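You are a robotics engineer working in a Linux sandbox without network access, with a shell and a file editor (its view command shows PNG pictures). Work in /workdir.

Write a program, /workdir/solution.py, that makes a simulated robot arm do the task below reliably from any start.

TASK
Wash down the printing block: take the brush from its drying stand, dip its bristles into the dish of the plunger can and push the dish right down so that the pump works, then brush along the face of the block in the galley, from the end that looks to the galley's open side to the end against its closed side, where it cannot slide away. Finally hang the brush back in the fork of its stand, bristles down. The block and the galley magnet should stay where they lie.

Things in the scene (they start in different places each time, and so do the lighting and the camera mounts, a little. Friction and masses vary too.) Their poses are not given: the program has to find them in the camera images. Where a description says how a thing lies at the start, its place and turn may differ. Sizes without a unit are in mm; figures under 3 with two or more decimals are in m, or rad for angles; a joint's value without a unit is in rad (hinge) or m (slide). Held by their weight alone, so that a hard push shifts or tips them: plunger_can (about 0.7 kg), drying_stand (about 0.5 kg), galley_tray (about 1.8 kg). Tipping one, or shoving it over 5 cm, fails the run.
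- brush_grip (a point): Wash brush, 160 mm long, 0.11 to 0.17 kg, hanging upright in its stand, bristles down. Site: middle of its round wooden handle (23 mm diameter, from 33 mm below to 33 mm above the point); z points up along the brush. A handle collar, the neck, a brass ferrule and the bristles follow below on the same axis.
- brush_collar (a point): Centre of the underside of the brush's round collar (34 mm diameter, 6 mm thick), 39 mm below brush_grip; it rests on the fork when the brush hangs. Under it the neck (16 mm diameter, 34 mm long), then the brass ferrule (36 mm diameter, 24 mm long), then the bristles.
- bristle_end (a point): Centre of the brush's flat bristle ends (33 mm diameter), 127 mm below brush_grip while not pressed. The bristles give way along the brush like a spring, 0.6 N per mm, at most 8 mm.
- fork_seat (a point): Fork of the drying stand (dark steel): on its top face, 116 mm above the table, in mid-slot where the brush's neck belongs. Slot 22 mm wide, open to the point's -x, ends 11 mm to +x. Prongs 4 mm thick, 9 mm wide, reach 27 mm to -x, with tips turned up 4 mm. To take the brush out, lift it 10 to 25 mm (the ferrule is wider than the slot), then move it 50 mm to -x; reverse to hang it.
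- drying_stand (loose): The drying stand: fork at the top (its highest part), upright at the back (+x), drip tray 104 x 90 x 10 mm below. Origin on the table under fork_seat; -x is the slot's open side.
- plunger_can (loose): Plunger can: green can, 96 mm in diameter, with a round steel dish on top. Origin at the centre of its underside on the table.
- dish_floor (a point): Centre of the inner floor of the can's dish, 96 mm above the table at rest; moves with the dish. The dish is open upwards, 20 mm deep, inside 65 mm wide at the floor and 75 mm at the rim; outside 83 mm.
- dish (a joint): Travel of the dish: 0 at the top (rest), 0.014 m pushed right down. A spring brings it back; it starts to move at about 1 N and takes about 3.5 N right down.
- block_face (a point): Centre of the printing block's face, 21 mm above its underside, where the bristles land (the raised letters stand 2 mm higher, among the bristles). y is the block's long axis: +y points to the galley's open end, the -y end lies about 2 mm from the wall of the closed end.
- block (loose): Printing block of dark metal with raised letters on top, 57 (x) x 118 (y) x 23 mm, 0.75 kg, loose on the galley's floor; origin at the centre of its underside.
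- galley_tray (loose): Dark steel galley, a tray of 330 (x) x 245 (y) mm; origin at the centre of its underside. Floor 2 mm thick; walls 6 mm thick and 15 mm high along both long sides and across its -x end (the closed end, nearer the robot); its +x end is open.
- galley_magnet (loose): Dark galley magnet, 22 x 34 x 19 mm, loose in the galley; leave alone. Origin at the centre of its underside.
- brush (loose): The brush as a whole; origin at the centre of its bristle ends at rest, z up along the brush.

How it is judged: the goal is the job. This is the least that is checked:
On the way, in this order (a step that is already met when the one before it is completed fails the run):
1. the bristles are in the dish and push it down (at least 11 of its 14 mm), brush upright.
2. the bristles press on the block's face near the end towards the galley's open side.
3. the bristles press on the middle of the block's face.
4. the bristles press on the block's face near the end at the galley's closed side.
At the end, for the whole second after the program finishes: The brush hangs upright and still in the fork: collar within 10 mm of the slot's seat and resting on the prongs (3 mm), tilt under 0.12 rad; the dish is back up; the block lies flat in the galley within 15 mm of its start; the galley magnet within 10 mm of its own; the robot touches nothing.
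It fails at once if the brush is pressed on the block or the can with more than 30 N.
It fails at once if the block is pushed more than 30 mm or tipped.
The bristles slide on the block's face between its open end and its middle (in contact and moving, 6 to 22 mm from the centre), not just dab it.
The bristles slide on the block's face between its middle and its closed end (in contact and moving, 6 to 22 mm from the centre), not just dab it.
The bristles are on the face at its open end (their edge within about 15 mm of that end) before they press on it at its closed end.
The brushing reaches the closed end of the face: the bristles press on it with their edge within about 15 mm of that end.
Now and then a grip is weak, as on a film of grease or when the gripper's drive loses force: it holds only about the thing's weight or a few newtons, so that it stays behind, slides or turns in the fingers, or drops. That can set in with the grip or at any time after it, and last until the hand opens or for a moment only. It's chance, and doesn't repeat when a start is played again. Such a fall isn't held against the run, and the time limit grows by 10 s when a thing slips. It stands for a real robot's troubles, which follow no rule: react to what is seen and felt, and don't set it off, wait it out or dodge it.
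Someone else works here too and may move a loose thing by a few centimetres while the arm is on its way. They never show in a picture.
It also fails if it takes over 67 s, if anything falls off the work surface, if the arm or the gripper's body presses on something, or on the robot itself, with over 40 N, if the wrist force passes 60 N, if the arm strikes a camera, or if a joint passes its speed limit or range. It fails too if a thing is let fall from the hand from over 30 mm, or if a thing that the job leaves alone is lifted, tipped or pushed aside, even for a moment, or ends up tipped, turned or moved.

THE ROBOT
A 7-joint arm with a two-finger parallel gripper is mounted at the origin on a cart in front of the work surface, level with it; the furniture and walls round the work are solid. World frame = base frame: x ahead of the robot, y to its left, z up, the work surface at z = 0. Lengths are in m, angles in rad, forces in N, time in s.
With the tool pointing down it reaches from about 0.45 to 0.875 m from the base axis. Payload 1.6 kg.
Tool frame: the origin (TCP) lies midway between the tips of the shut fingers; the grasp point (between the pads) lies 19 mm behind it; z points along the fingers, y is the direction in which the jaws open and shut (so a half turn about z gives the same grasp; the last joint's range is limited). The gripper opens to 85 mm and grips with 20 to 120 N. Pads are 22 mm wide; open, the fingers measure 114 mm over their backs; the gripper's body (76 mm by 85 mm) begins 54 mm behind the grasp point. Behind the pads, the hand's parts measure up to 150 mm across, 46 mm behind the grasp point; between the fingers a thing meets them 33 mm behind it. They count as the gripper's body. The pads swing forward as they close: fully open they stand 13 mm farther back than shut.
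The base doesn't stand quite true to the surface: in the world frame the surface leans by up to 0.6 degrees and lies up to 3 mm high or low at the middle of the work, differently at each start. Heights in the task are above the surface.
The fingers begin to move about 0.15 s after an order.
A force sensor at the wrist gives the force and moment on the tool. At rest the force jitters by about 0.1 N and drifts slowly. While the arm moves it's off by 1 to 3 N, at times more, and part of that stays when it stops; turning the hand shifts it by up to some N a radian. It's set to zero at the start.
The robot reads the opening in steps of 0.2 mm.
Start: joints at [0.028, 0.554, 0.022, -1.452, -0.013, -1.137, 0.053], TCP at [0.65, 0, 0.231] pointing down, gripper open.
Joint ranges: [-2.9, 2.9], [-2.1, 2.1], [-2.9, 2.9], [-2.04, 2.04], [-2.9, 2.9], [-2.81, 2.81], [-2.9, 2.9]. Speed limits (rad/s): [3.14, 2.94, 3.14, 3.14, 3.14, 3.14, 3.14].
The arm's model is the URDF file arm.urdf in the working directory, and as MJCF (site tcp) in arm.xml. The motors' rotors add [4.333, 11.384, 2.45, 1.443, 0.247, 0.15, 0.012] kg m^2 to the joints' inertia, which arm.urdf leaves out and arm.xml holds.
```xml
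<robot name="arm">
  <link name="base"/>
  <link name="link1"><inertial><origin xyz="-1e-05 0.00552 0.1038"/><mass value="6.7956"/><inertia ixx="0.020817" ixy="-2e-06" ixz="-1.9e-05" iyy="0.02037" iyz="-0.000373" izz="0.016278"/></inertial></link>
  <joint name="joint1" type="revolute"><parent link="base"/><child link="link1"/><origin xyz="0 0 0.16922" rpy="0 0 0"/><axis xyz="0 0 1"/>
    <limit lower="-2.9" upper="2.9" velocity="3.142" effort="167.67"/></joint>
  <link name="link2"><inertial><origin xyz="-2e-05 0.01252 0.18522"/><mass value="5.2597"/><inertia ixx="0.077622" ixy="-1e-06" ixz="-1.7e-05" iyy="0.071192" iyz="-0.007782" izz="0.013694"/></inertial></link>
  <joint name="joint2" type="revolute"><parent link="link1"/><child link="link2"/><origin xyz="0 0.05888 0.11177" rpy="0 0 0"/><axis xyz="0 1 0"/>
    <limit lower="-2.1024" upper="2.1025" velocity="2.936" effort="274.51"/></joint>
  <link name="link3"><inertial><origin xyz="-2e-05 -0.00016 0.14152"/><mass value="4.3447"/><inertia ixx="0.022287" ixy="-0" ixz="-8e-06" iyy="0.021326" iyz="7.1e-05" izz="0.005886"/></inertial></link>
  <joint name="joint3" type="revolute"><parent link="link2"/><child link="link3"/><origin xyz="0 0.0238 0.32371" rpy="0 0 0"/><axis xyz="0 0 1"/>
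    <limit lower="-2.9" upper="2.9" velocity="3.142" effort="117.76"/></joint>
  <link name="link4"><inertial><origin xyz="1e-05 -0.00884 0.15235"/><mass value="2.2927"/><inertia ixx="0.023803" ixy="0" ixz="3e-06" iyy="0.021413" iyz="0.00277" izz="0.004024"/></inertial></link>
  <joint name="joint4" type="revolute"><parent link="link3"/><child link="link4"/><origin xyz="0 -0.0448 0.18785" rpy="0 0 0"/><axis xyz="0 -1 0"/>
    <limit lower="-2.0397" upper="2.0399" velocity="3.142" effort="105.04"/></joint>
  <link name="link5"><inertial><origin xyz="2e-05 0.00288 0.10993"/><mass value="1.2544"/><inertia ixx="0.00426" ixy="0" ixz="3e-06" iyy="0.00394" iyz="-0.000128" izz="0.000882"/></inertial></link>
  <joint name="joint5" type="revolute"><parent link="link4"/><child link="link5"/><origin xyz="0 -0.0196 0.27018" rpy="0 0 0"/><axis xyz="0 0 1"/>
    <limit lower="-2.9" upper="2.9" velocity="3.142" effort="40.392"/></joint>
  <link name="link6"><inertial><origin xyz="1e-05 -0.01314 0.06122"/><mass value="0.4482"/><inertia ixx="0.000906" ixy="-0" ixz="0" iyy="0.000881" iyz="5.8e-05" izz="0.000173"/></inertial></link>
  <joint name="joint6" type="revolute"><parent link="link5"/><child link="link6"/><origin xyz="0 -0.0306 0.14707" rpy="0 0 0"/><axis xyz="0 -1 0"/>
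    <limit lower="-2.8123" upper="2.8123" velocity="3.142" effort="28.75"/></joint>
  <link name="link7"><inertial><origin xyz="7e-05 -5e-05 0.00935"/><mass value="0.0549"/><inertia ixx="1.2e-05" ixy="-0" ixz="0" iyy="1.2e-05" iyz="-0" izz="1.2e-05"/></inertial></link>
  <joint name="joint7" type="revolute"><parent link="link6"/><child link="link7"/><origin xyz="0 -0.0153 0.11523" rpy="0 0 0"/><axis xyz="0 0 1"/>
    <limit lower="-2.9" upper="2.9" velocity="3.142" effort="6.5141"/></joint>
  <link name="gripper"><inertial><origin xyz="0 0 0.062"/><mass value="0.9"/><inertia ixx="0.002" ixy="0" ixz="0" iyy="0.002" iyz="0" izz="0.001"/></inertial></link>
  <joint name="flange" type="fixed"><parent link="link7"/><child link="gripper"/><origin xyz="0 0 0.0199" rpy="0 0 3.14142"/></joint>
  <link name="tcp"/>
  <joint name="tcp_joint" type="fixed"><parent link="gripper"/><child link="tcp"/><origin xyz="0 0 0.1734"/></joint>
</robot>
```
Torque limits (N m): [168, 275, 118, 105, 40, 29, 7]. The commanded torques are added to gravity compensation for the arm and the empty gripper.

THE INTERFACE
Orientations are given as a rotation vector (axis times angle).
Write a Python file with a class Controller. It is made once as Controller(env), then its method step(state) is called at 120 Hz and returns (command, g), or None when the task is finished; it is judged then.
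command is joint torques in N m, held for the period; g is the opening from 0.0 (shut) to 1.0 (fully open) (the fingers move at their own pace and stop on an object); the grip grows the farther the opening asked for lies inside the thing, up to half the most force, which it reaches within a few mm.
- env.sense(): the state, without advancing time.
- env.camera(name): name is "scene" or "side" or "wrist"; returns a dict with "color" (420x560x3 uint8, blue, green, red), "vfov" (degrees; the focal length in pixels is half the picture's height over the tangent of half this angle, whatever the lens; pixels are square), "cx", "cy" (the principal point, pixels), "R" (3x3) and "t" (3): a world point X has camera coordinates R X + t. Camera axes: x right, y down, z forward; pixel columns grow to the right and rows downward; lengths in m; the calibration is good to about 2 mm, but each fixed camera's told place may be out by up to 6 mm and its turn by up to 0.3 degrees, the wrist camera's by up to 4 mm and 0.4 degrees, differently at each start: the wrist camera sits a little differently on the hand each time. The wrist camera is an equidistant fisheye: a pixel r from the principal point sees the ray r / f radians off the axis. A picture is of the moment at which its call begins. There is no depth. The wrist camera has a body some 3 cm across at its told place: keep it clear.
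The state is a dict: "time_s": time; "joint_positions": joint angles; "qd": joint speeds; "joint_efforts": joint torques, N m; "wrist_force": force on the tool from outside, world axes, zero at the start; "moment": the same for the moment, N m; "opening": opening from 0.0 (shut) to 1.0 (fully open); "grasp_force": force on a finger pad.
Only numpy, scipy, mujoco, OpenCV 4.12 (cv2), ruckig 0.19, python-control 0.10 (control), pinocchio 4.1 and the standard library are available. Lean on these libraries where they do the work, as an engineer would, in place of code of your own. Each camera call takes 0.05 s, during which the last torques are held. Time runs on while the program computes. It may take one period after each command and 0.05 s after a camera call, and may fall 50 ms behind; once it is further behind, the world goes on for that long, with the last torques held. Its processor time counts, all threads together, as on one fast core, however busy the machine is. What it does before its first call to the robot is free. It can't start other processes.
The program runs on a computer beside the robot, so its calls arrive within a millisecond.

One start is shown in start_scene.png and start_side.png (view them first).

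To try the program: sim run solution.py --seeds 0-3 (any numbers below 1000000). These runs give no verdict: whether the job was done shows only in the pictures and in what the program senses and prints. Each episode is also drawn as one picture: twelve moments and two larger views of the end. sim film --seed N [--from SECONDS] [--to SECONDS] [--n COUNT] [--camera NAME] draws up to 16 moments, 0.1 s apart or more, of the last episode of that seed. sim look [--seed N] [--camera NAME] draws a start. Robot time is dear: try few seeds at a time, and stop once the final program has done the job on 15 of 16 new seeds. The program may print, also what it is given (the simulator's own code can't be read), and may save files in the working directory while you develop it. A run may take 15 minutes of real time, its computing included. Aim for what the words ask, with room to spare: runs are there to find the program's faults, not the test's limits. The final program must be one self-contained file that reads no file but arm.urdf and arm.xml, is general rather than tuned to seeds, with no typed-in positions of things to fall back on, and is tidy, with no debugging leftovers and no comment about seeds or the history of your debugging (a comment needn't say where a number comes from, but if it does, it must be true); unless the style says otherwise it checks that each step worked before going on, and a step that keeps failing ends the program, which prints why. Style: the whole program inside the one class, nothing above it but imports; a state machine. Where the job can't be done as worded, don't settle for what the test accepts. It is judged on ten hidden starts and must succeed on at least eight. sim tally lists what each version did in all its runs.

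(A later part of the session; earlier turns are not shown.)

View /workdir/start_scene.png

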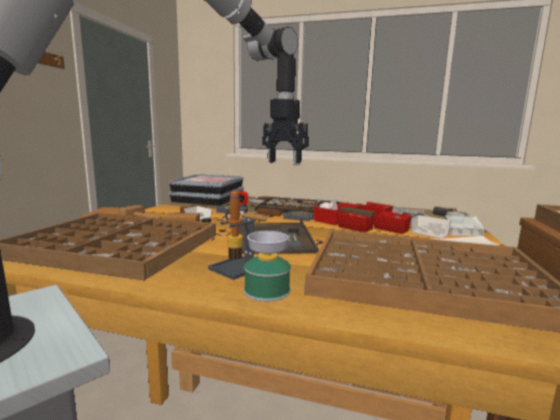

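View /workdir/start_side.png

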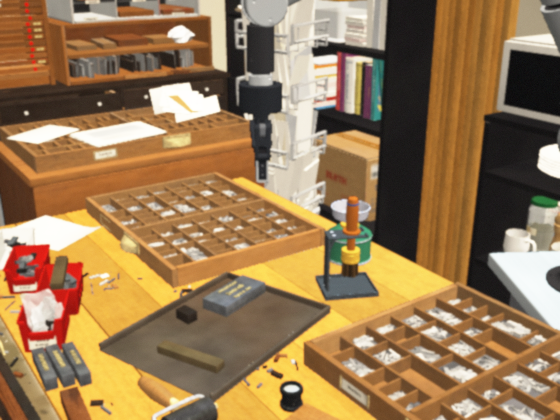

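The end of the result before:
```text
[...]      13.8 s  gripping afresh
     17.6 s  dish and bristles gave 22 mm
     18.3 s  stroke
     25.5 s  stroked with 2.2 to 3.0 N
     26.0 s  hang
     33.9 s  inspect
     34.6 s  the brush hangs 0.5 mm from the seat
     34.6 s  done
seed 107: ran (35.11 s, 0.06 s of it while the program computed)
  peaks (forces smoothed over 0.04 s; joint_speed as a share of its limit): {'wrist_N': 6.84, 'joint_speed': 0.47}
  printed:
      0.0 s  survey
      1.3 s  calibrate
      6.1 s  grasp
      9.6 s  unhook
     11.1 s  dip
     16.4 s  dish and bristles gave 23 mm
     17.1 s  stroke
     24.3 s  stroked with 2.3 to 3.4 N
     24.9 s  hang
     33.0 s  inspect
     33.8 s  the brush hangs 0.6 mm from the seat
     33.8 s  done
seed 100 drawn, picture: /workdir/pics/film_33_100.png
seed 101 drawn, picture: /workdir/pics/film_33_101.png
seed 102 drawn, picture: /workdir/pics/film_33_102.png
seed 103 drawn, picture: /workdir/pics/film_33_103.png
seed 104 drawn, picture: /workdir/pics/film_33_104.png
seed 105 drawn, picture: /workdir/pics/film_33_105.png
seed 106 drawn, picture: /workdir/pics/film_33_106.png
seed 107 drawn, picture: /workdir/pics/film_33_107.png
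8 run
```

```bash
cd /workdir; sim film --seed 106 --from 15.5 --to 26 --n 16 --camera side; sim film --seed 106 --from 23 --to 25.6 --n 6 --camera wrist; wc -l solution.py; sed -n '95,420p;834p;879p;924p' solution.py
```

View /workdir/pics/film_33_106.png

```text
picture: /workdir/pics/part_1_106.png
picture: /workdir/pics/part_2_106.png
956 solution.py
        self.seat = self.slot = self.dish = self.block = self.block_axis = None
        self.hold, self.band, self.slipped = None, None, False
        self.dipped = self.stroked = False
        self.phase = "survey"
        self.machine = self.run()

    # ------------------------------------------------------------------ state machine

    def step(self, state):
        self.state = state
        self.forces = np.vstack([self.forces[1:], state["wrist_force"]])
        try:
            next(self.machine)
        except StopIteration:
            return None
        return self.servo(), self.opening

    def run(self):
        setbacks = {}
        while self.phase != "done":
            self.report(self.phase)
            try:
                self.phase = yield from getattr(self, self.phase)()
            except self.Setback as setback:
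                reason, following = setback.args
                self.report(f"{self.phase}: {reason}")
                yield from self.halt()
                setbacks[self.phase] = setbacks.get(self.phase, 0) + 1
                if setbacks[self.phase] > self.MAX_SETBACKS:
                    self.report(f"giving up, {self.phase} keeps failing: {reason}")
                    return
                self.phase = following
        self.report("done")

    def report(self, text):
        print(f"{self.state['time_s']:5.1f} s  {text}")

    def next_job(self):
        return "dip" if not self.dipped else "stroke" if not self.stroked else "hang"

    def survey(self):
        """Finds the block, the dish and the fork, looking round the near part of the reach."""
        yield from self.rise()
        self.seat = self.slot = self.dish = None
        if self.block is None:
            self.find_block((yield from self.picture()), self.pose, 0.3)
        for reach, bearing in ((0.47, 0.0), (0.5, -0.3), (0.5, 0.3), (0.62, 0.0)):
            yield from self.move(np.r_[reach * self.heading(bearing)[:2], self.LOOKOUT_Z, bearing, 0.15])
            view = yield from self.picture()
            if self.seat is None:
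                self.find_fork(view, self.pose, 0.28)
            if self.dish is None:
                self.find_dish(view, self.pose, 0.28)
            if self.block is None:
                self.find_block(view, self.pose, 0.3)
            missing = [name for name in ("seat", "dish", "block") if getattr(self, name) is None]
            if not missing:
                return "calibrate"
        raise self.Setback("cannot see the " + " or the ".join(missing), "survey")

    def calibrate(self):
        """Views the rivets from four sides to learn the camera's mounting error and the table's height."""
        sights = []
        radial = self.bearing(self.seat)
        above = self.seat + 0.035 * self.heading(radial)
        for swing, aside, height, lean in ((0.9, 0.0, 0.15, 0.15), (0.0, 0.075, 0.13, 0.65),
                                           (0.0, -0.075, 0.13, 0.65), (-0.9, 0.0, 0.15, 0.15)):
            point = above + aside * self.heading(radial + np.pi / 2) + height * self.UP
            yield from self.move(np.r_[point, radial + swing, lean])
            view = yield from self.picture()
            if not self.find_fork(view, self.seat, 0.12):
                raise self.Setback("the fork is not where it was", "survey")
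            sights.append((view, self.project(view, self.rivets(self.seat, self.slot))))
        if not self.fit_camera(sights):
            raise self.Setback("the views of the fork disagree", "calibrate")
        return "grasp"

    def grasp(self):
        """Takes hold of the hanging brush."""
        yield from self.release(1.0)
        yield from self.rise(0.24)
        mouth = self.fork_points()[1]
        for lean in self.LEAN + np.array([0.0, 0.1, 0.2]):
            if self.reachable(np.r_[mouth, self.bearing(mouth), lean]):
                break
        view = yield from self.close_in(
            self.find_fork, "seat", lambda: np.r_[self.seat + 0.125 * self.UP, self.fork_azimuth(lean), lean])
        tip = self.find_hanging_brush(view)
        if tip is None:
            raise self.Setback("the brush is not in the fork", "recover")
        yield from self.move(self.at(tip + self.GRIP * self.UP), speed=0.1)
        seat = self.seat
        view = yield from self.picture()
        if not self.find_fork(view, seat, 0.1) or np.linalg.norm(self.seat - seat) > 0.004:
            raise self.Setback("the stand has moved", "grasp")
        yield from self.close_hand(lean)
        return "unhook"

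    def unhook(self):
        """Lifts the brush off the prongs, makes sure that it came along, and draws it out of the slot."""
        start = self.pose
        yield from self.move(self.at(start[:3] + self.FORK_LIFT * self.UP), speed=0.06)
        if self.band_moved((yield from self.picture())) or self.slipped:
            yield from self.feel(start, 4.0, 0.03)
            raise self.Setback("the brush slips in the fingers", "grasp")
        if (yield from self.feel(self.at(self.pose[:3] - self.FORK_CLEAR * self.heading(self.slot)), 6.0, 0.1)):
            yield from self.feel(np.r_[start[:2], self.pose[2:]], 6.0, 0.06)
            yield from self.feel(start, 4.0, 0.03)
            raise self.Setback("the brush catches in the fork", "grasp")
        return self.next_job()

    def dip(self):
        """Pushes the dish down to its stop with the bristles."""
        yield from self.rise()
        yield from self.close_in(self.find_dish, "dish", lambda: self.carrying(
            self.dish + (self.TRAVEL_Z - self.DISH_Z) * self.UP, self.bearing(self.dish)))
        if (yield from self.feel(self.carrying(self.dish + 0.008 * self.UP), 5.0, 0.08)):
            raise self.Setback("the bristles missed the dish", "dip")
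        if self.slipped:
            yield from self.regrip(self.dish)
        stopped = yield from self.feel(self.carrying(self.dish - 0.036 * self.UP), self.PUMP_FORCE, 0.018)
        yield from self.wait(0.2)
        self.check_hold((yield from self.picture()))
        depth = self.dish[2] - self.tip()[2]
        self.report(f"dish and bristles gave {1000 * depth:.0f} mm")
        self.dipped = stopped and not self.slipped and depth > self.PUMP_TRAVEL
        yield from self.lift_off(self.dish)
        if not self.dipped:
            raise self.Setback("the pump stroke was not sound", "dip")
        return self.next_job()

    def stroke(self):
        """Brushes along the block's face from its open end to its closed end."""
        def end(side, height=0.0):
            return self.block + side * self.STROKE_REACH * self.heading(self.block_axis) + height * self.UP

        def over_open_end(height):
            # The jaws close along the stroke, so that the drag cannot turn the brush between the pads.
            return self.carrying(end(1, height), self.block_axis - np.pi / 2)

        yield from self.rise()
        yield from self.move(over_open_end(self.TRAVEL_Z - self.FACE_Z))
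        self.check_hold((yield from self.picture()))
        yield from self.close_in(self.find_block, "block", lambda: over_open_end(0.04))
        yield from self.feel(self.carrying(end(1, 0.009)), 5.0, 0.08)
        if self.slipped:
            yield from self.regrip(end(1))
        yield from self.wait(0.2)
        free = self.forces[:, 2].mean()
        if not (yield from self.feel(self.carrying(end(1, -0.016)), 0.8 * self.STROKE_FORCE, 0.012)):
            yield from self.lift_off(end(1))
            raise self.Setback("the bristles did not meet the face", "stroke")
        yield from self.wait(0.15)
        shortfall = self.STROKE_FORCE - (self.forces[:, 2].mean() - free)
        yield from self.move(self.at(self.pose[:3] - np.clip(shortfall / self.BRISTLE_SPRING, -0.003, 0.003) * self.UP))
        self.aim(self.at(self.pose[:3] + end(-1) - end(1)), 0.04)
        pressure = []
        while not self.arrived:
            yield from self.tick()
            pressure.append(self.forces[:, 2].mean() - free)
            if np.linalg.norm(self.forces.mean(0)) > self.BUMP_FORCE + 4:
                raise self.Setback("the brush ran into something", "stroke")
        planned, closed_end = self.block, end(-1)
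        view = yield from self.picture()
        self.check_hold(view)
        self.find_block(view, self.block, 0.12)
        self.report(f"stroked with {min(pressure):.1f} to {max(pressure):.1f} N")
        self.stroked = (np.percentile(pressure, 10) > 0.8 and not self.slipped
                        and np.linalg.norm(self.block - planned) < 0.008)
        yield from self.lift_off(closed_end)
        if not self.stroked:
            raise self.Setback("the stroke was not sound", "stroke")
        return self.next_job()

    def hang(self):
        """Slides the neck into the slot, lowers the collar onto the prongs and lets go."""
        def before_seat(back, lift):
            tip = self.seat - back * self.heading(self.slot) + (lift - self.COLLAR) * self.UP
            return self.carrying(tip, self.fork_azimuth(self.hold[0]))

        high = self.TRAVEL_Z - self.FORK_Z + self.COLLAR
        yield from self.rise()
        yield from self.close_in(self.find_fork, "seat", lambda: before_seat(0.0, high))
        yield from self.move(before_seat(self.FORK_CLEAR, high))
        yield from self.move(before_seat(self.FORK_CLEAR, self.FORK_LIFT), speed=0.2)
        self.check_hold((yield from self.picture()))
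        blocked = yield from self.feel(before_seat(0.04, self.FORK_LIFT), 4.0, 0.06)
        seat = self.seat
        self.find_fork((yield from self.picture()), seat, 0.1)
        blocked = blocked or np.linalg.norm(self.seat - seat) > 0.006
        for back in (0.036, 0.0):
            blocked = blocked or (yield from self.feel(before_seat(back, self.FORK_LIFT), 4.0, 0.05))
        if not blocked:
            landed = ((yield from self.feel(before_seat(0.0, 0.006), 4.0, 0.04))
                      or (yield from self.feel(before_seat(0.0, -0.01), 1.5, 0.012))
                      or self.find_hanging_brush((yield from self.picture())) is not None)
            if landed:
                yield from self.release(1.0)
                return "inspect"
            yield from self.move(before_seat(0.0, self.FORK_LIFT), speed=0.05)
        retreat = self.FORK_CLEAR + (self.tip() - self.seat) @ self.heading(self.slot)
        yield from self.move(self.at(self.pose[:3] - max(retreat, 0.0) * self.heading(self.slot)), speed=0.08)
        raise self.Setback("the way into the slot is blocked" if blocked else "the collar found no rest", "hang")

    def inspect(self):
        """Withdraws the hand and looks whether the brush hangs in the seat."""
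        yield from self.rise(0.24)
        view = yield from self.picture()
        self.find_fork(view, self.seat, 0.12)
        tip = self.find_hanging_brush(view)
        if tip is None:
            raise self.Setback("the brush is not in the fork", "recover")
        offset = np.linalg.norm((tip - self.seat)[:2])
        self.report(f"the brush hangs {1000 * offset:.1f} mm from the seat")
        if offset > 0.007:
            raise self.Setback("the brush hangs off the seat", "grasp")
        return "done"

    def recover(self):
        """Finds the loose brush, however it lies or stands, and picks it up."""
        yield from self.release(np.clip(self.state["opening"] + 0.15, self.NARROW, 1.0))
        last = self.pose[:3]
        yield from self.rise(self.LOOKOUT_Z)
        self.opening = 1.0
        for centre in (last, (self.dish + self.block) / 2, self.seat):
            radial, views = self.bearing(centre), []
            middle = np.clip(np.hypot(*centre[:2]), 0.47, 0.72) * self.heading(radial)
            for side in (-1, 1):
                spot = middle + 0.07 * side * self.heading(radial + np.pi / 2)
                yield from self.move(np.r_[spot[:2], self.LOOKOUT_Z, radial, 0.1])
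                views.append((yield from self.picture()))
            self.find_dish(views[-1], self.dish, 0.1)
            if self.find_fork(views[-1], self.seat, 0.1) and self.find_hanging_brush(views[-1]) is not None:
                return "grasp"
            found = self.find_loose_brush(views)
            if found is not None:
                break
        else:
            raise self.Setback("cannot see the brush", "recover")
        handle, axis = found
        if np.linalg.norm(handle - (self.HANDLE - self.COLLAR) * axis - self.seat) < 0.02:
            return "grasp"

        pose, _ = self.plan_pickup(handle, axis)
        self.opening = self.HALF_OPEN
        yield from self.move(np.r_[pose[:2], self.LOOKOUT_Z, pose[3], self.pose[4]])
        yield from self.move(np.r_[pose[:2], pose[2] + 0.065, pose[3:]], speed=0.2)
        views.append((yield from self.picture()))
        found = self.refine_loose_brush(views[-2:], np.r_[handle, axis][None])
        if found is None:
            raise self.Setback("the brush has moved", "recover")
        pose, upright_lean = self.plan_pickup(*found)
        self.opening = self.NARROW
        yield from self.move(np.r_[pose[:2], self.pose[2], pose[3:]])
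        yield from self.wait(0.2)
        if (yield from self.feel(pose, 5.0, 0.03)):
            yield from self.move(self.at(self.pose[:3] + 0.002 * self.UP), guard=np.inf)
            if self.pose[2] - pose[2] > 0.012:
                raise self.Setback("something is in the fingers' way", "recover")
        yield from self.close_hand(upright_lean)
        standing = found[1][2] > 0.99 and abs(upright_lean - self.LEAN) < 0.1
        return self.next_job() if standing else "reseat"

    def reseat(self):
        """Turns the picked-up brush upright, stands it in the dish and takes the working hold."""
        self.slipped = True
        yield from self.rise(self.LOOKOUT_Z + 0.02)
        self.check_hold((yield from self.picture()))
        above = self.carrying(self.dish + 0.08 * self.UP, self.bearing(self.dish))
        yield from self.move(np.r_[above[:3], self.pose[3], 0.0])
        yield from self.move(np.r_[above[:4], 0.0])
        yield from self.move(above)
        view = yield from self.picture()
        self.check_hold(view)
        self.find_dish(view, self.dish, 0.1)
        yield from self.move(self.carrying(self.dish + 0.03 * self.UP))
        yield from self.regrip(self.dish)
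        return self.next_job()

    # ------------------------------------------------------------------ handling the brush

    def close_hand(self, upright_lean):
        """Shuts the fingers on the handle and notes the hold."""
        gap = self.state["opening"]
        self.opening = 0.0
        yield from self.wait(0.25 + 0.45 * gap)
        width = self.state["opening"] * self.FULL_OPENING
        if not 0.017 < width < 0.029:
            raise self.Setback(f"the fingers shut to {1000 * width:.0f} mm, not on the handle", "recover")
        self.hold, self.slipped = np.array([upright_lean, 0.0, 0.0, self.GRIP]), False
        self.band = self.band_pixel((yield from self.picture()))

    def release(self, opening):
        self.hold = None
        if self.opening != opening:
            self.opening = opening
            yield from self.wait(0.7)

    def band_moved(self, view):
        """Whether the handle's blue band has left its place in the picture since the last call or the grip."""
        before, self.band = self.band, self.band_pixel(view)
        return before is None or self.band is None or np.linalg.norm(self.band - before) > 4

    def check_hold(self, view):
        """Measures the brush in the hand, and adopts the new hold if it has slid or turned."""
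        pose, match = self.measured_pose(), self.brush_matcher([view])
        scale = np.array([0.5, 0.008, 0.001, 0.028])

        def score(holds, gap):
            handles, axes = self.held_brush(pose, holds)
            return match(handles, axes, gap) - 0.03 * np.linalg.norm((holds - self.hold) / scale, axis=1)

        near = self.hold + self.random.uniform(-0.1, 0.1, (100, 4)) * scale
        wide = self.hold + self.random.uniform(-1, 1, (600, 4)) * scale
        hold, value = self.climb(score, np.vstack([near, wide]), np.array([0.03, 0.002, 0.0005, 0.002]))
        change = np.abs(hold - self.hold)
        moved = self.band_moved(view)
        if value > 0.45 and (moved or self.slipped or change[0] > 0.07 or change[3] > 0.006):
            if not self.slipped or moved:
                self.report(f"the brush has slid {1000 * change[3]:.0f} mm and turned {change[0]:.2f} rad in the hand")
            self.hold, self.slipped = hold, True
        self.slipped = self.slipped or moved

    def held_brush(self, pose, holds):
        """Handle centres and axes of the brush for a hand pose and an array of holds."""
        tilt, side = pose[4] - holds[:, :1], self.heading(pose[3] + np.pi / 2)
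        return (np.array(sides + rims) / 1000, np.array(normals) / 1000, np.array(wood + band + brass + bristles) / 1000,
        """Evolves a pool of guesses while the outline probes narrow from 2.5 to 0.6 mm; gives the best and its score."""
                rises = np.where(lying, self.random.uniform(-0.2, 0.3, 900), self.random.uniform(0.0, 1.5, 900).clip(0, 1))
```

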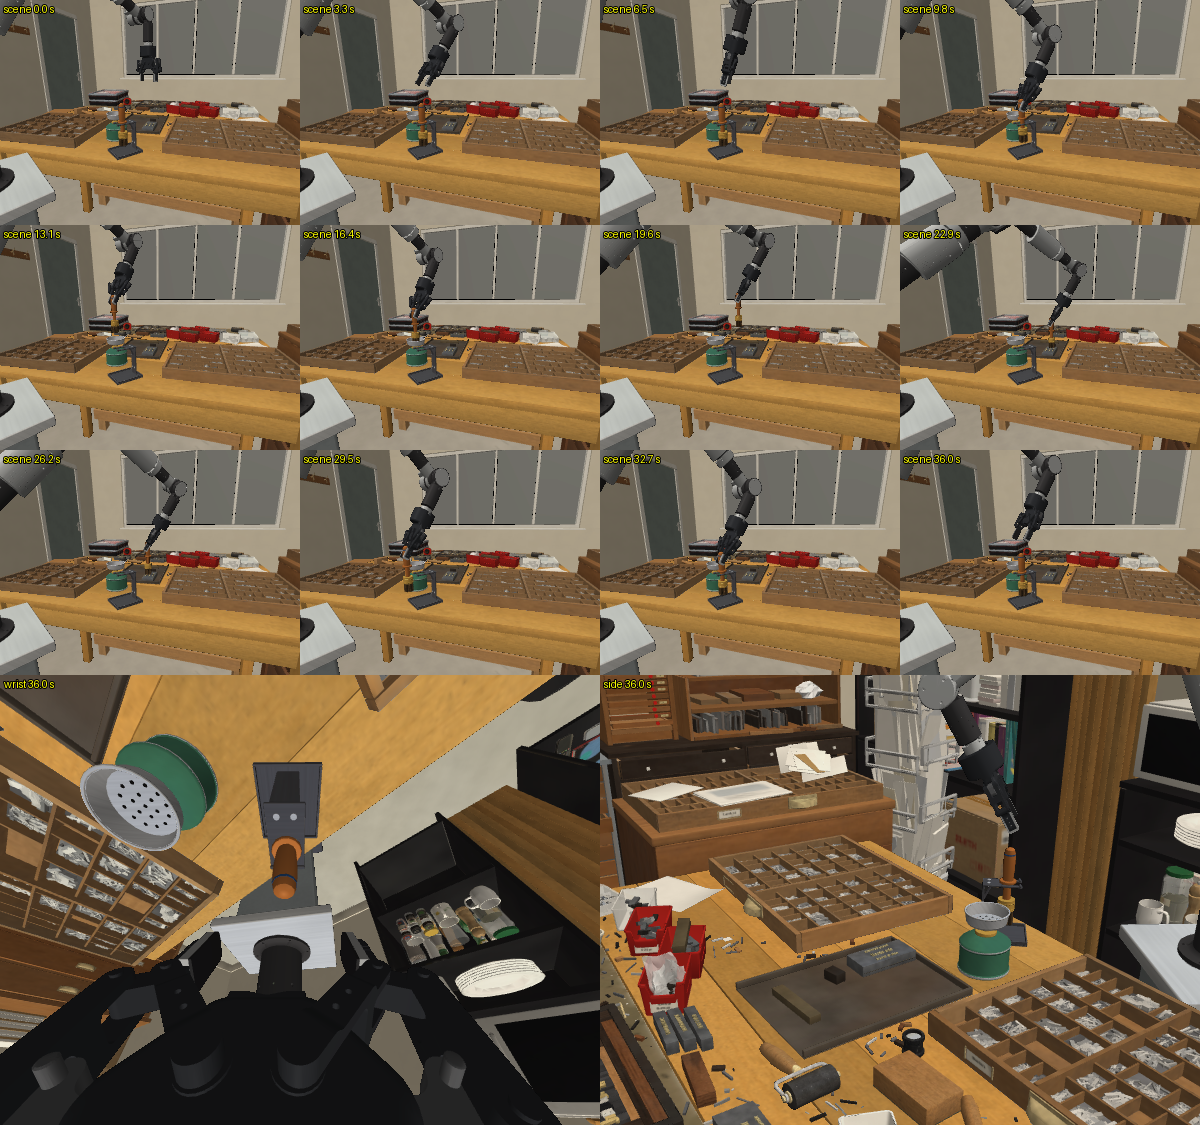

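View /workdir/pics/part_2_106.png

View /workdir/pics/part_1_106.png

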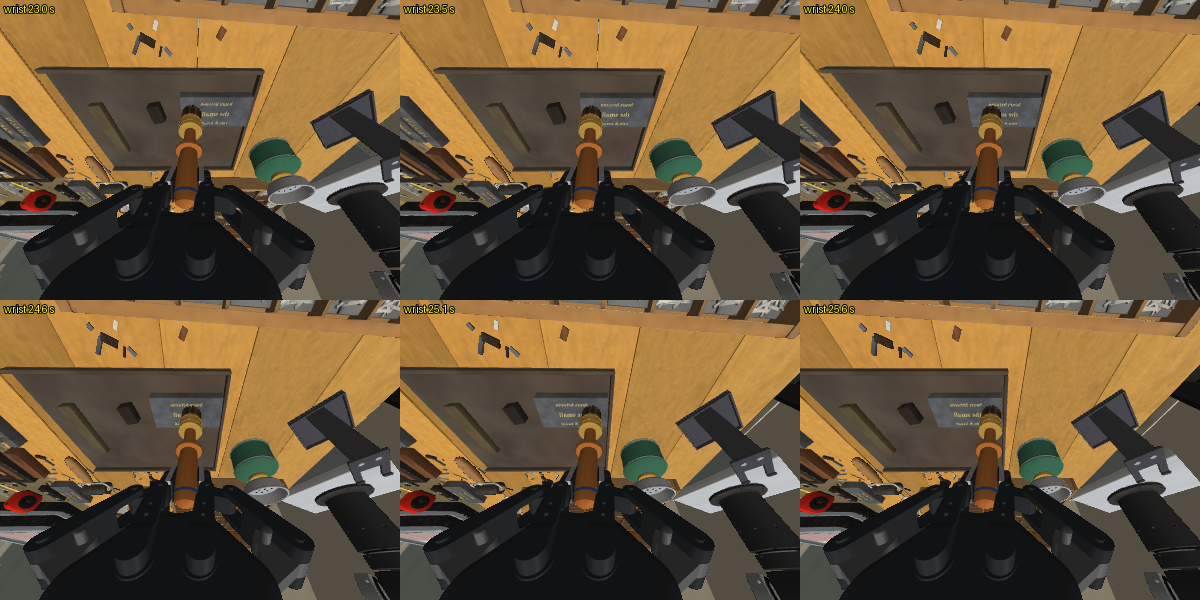

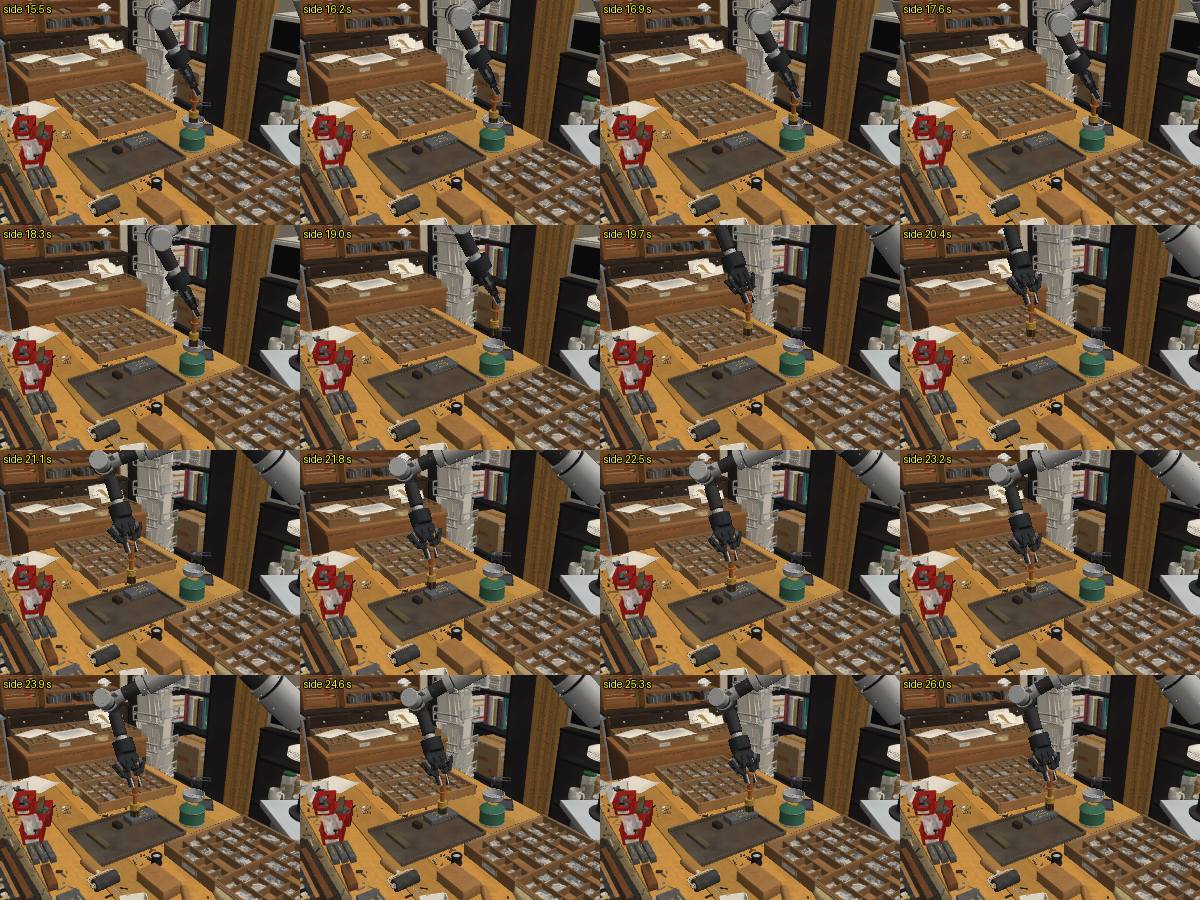

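```bash
cd /workdir; sim run solution.py --seeds 108-115 | grep -vE "s  (survey|calibrate|grasp|unhook|dip|stroke|hang|inspect)$"; sim tally
```

```text
seed 108: ran (40.28 s, 0.07 s of it while the program computed)
  peaks (forces smoothed over 0.04 s; joint_speed as a share of its limit): {'wrist_N': 9.08, 'joint_speed': 0.42}; upsets: ['plunger_can was moved 27 mm at 4.6 s']
  printed:
      9.9 s  the grip has weakened
     10.8 s  unhook: the brush slips in the fingers
     21.9 s  dish and bristles gave 23 mm
     30.0 s  stroked with 1.8 to 2.9 N
     38.9 s  the brush hangs 0.3 mm from the seat
     38.9 s  done
seed 109: ran (34.66 s, 0.05 s of it while the program computed)
  peaks (forces smoothed over 0.04 s; joint_speed as a share of its limit): {'wrist_N': 7.07, 'joint_speed': 0.43}
  printed:
     16.1 s  dish and bristles gave 21 mm
     24.3 s  stroked with 2.2 to 3.5 N
     33.3 s  the brush hangs 0.4 mm from the seat
     33.3 s  done
seed 110: ran (35.12 s, 0.05 s of it while the program computed)
  peaks (forces smoothed over 0.04 s; joint_speed as a share of its limit): {'wrist_N': 5.84, 'joint_speed': 0.45}
  printed:
     16.6 s  dish and bristles gave 22 mm
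     24.7 s  stroked with 1.9 to 2.8 N
     33.8 s  the brush hangs 0.7 mm from the seat
     33.8 s  done
seed 111: ran (35.1 s, 0.05 s of it while the program computed)
  peaks (forces smoothed over 0.04 s; joint_speed as a share of its limit): {'wrist_N': 6.49, 'joint_speed': 0.44}
  printed:
     16.5 s  dish and bristles gave 22 mm
     24.7 s  stroked with 2.4 to 3.4 N
     33.8 s  the brush hangs 0.3 mm from the seat
     33.8 s  done
seed 112: ran (34.62 s, 0.07 s of it while the program computed)
  peaks (forces smoothed over 0.04 s; joint_speed as a share of its limit): {'wrist_N': 6.86, 'joint_speed': 0.47}
  printed:
     16.0 s  dish and bristles gave 22 mm
     24.4 s  stroked with 2.1 to 3.2 N
     33.3 s  the brush hangs 0.5 mm from the seat
     33.3 s  done
seed 113: ran (34.55 s, 0.07 s of it while the program computed)
  peaks (forces smoothed over 0.04 s; joint_speed as a share of its limit): {'wrist_N': 7.03, 'joint_speed': 0.48}
  printed:
     16.2 s  dish and bristles gave 22 mm
     24.2 s  stroked with 2.1 to 3.1 N
     33.2 s  the brush hangs 0.7 mm from the seat
     33.2 s  done
seed 114: ran (34.27 s)
  peaks (forces smoothed over 0.04 s; joint_speed as a share of its limit): {'wrist_N': 6.55, 'joint_speed': 0.47}
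  printed:
     16.1 s  dish and bristles gave 22 mm
     23.9 s  stroked with 2.0 to 3.2 N
     32.9 s  the brush hangs 0.8 mm from the seat
     32.9 s  done
seed 115: ran (35.33 s)
  peaks (forces smoothed over 0.04 s; joint_speed as a share of its limit): {'wrist_N': 6.97, 'joint_speed': 0.45}
  printed:
     16.4 s  dish and bristles gave 22 mm
     24.7 s  stroked with 2.3 to 3.4 N
     34.0 s  the brush hangs 0.8 mm from the seat
     34.0 s  done
seed 108 drawn, picture: /workdir/pics/film_41_108.png
seed 109 drawn, picture: /workdir/pics/film_41_109.png
seed 110 drawn, picture: /workdir/pics/film_41_110.png
seed 111 drawn, picture: /workdir/pics/film_41_111.png
seed 112 drawn, picture: /workdir/pics/film_41_112.png
seed 113 drawn, picture: /workdir/pics/film_41_113.png
seed 114 drawn, picture: /workdir/pics/film_41_114.png
seed 115 drawn, picture: /workdir/pics/film_41_115.png
8 run
versions 1-1: 1 runs
version 2, dev/p1.py: 1 runs, on seeds 0; peak wrist force 0 N, highest fall 0 mm, largest shift of a thing to be left alone 0 mm
version 3, dev/p1.py: 1 runs, on seeds 0; peak wrist force 1 N, highest fall 0 mm, largest shift of a thing to be left alone 0 mm
version 4, dev/cur.py: 1 runs, on seeds 0; peak wrist force 16 N, highest fall 0 mm, largest shift of a thing to be left alone 0 mm
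version 5, dev/cur.py: 5 runs, on seeds 1-5; peak wrist force 15 N, highest fall 0 mm, largest shift of a thing to be left alone 0 mm
version 6, dev/cur.py: 4 runs, on seeds 5-8; peak wrist force 11 N, highest fall 1 mm, largest shift of a thing to be left alone 0 mm
version 7, dev/cur.py: 6 runs, on seeds 9-14; peak wrist force 11 N, highest fall 0 mm, largest shift of a thing to be left alone 0 mm
version 8, dev/cur.py: 2 runs, on seeds 15-16; peak wrist force 62 N, highest fall 107 mm, largest shift of a thing to be left alone 0 mm
version 9, dev/cur.py: 1 runs, on seeds 16; peak wrist force 7 N, highest fall 118 mm, largest shift of a thing to be left alone 0 mm
version 10, dev/cur.py: 1 runs, on seeds 17; peak wrist force 6 N, highest fall 45 mm, largest shift of a thing to be left alone 0 mm
version 11, dev/cur.py: 1 runs, on seeds 18; peak wrist force 7 N, highest fall 11 mm, largest shift of a thing to be left alone 0 mm
version 12, dev/cur.py: 1 runs, on seeds 19; peak wrist force 8 N, highest fall 0 mm, largest shift of a thing to be left alone 0 mm
version 13, solution.py as it stands: 16 runs, on seeds 100-115; peak wrist force 9 N, highest fall 0 mm, largest shift of a thing to be left alone 0 mm
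```

```bash
cd /workdir; python -c "
import cv2,numpy as np,glob
I=[cv2.resize(cv2.imread(glob.glob(f'pics/film_*_{s}.png')[0])[815:1085,780:1140],None,fx=1.3,fy=1.3) for s in range(100,116)]
cv2.imwrite('dev/m.png',np.vstack([np.hstack(I[i:i+4]) for i in range(0,16,4)]))"; head -10 solution.py; grep -n "^[^ ]" solution.py; grep -in "seed\|debug\|dbg" solution.py
```

View /workdir/dev/m.png

```text
import cv2
import mujoco
import numpy as np
import ruckig
from scipy.optimize import least_squares
from scipy.spatial.transform import Rotation


class Controller:
    """Washes down the printing block with the brush and hangs the brush up again.
1:import cv2
2:import mujoco
3:import numpy as np
4:import ruckig
5:from scipy.optimize import least_squares
6:from scipy.spatial.transform import Rotation
9:class Controller:
```

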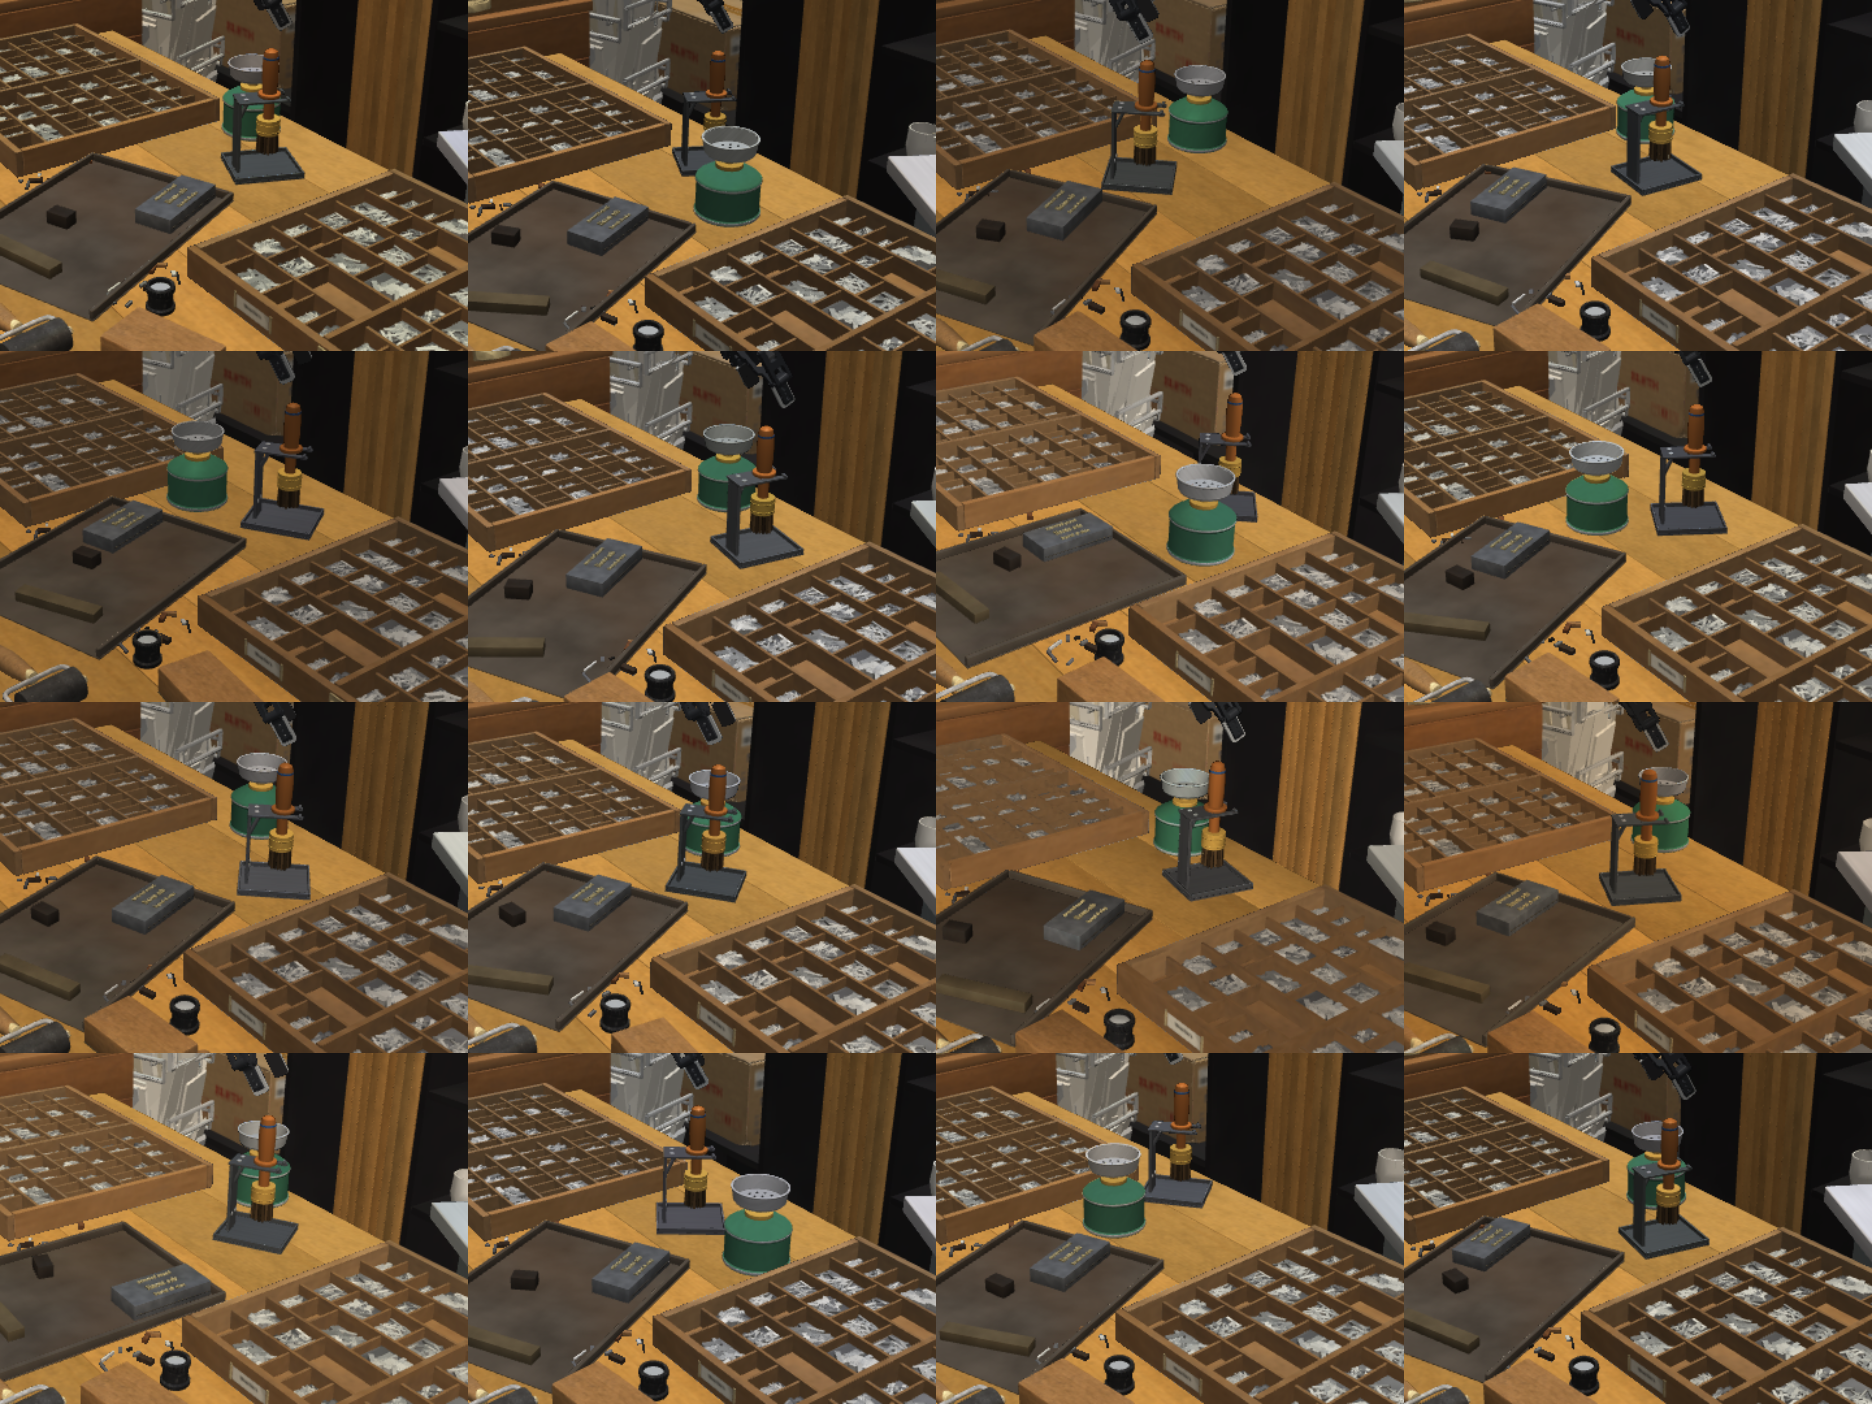

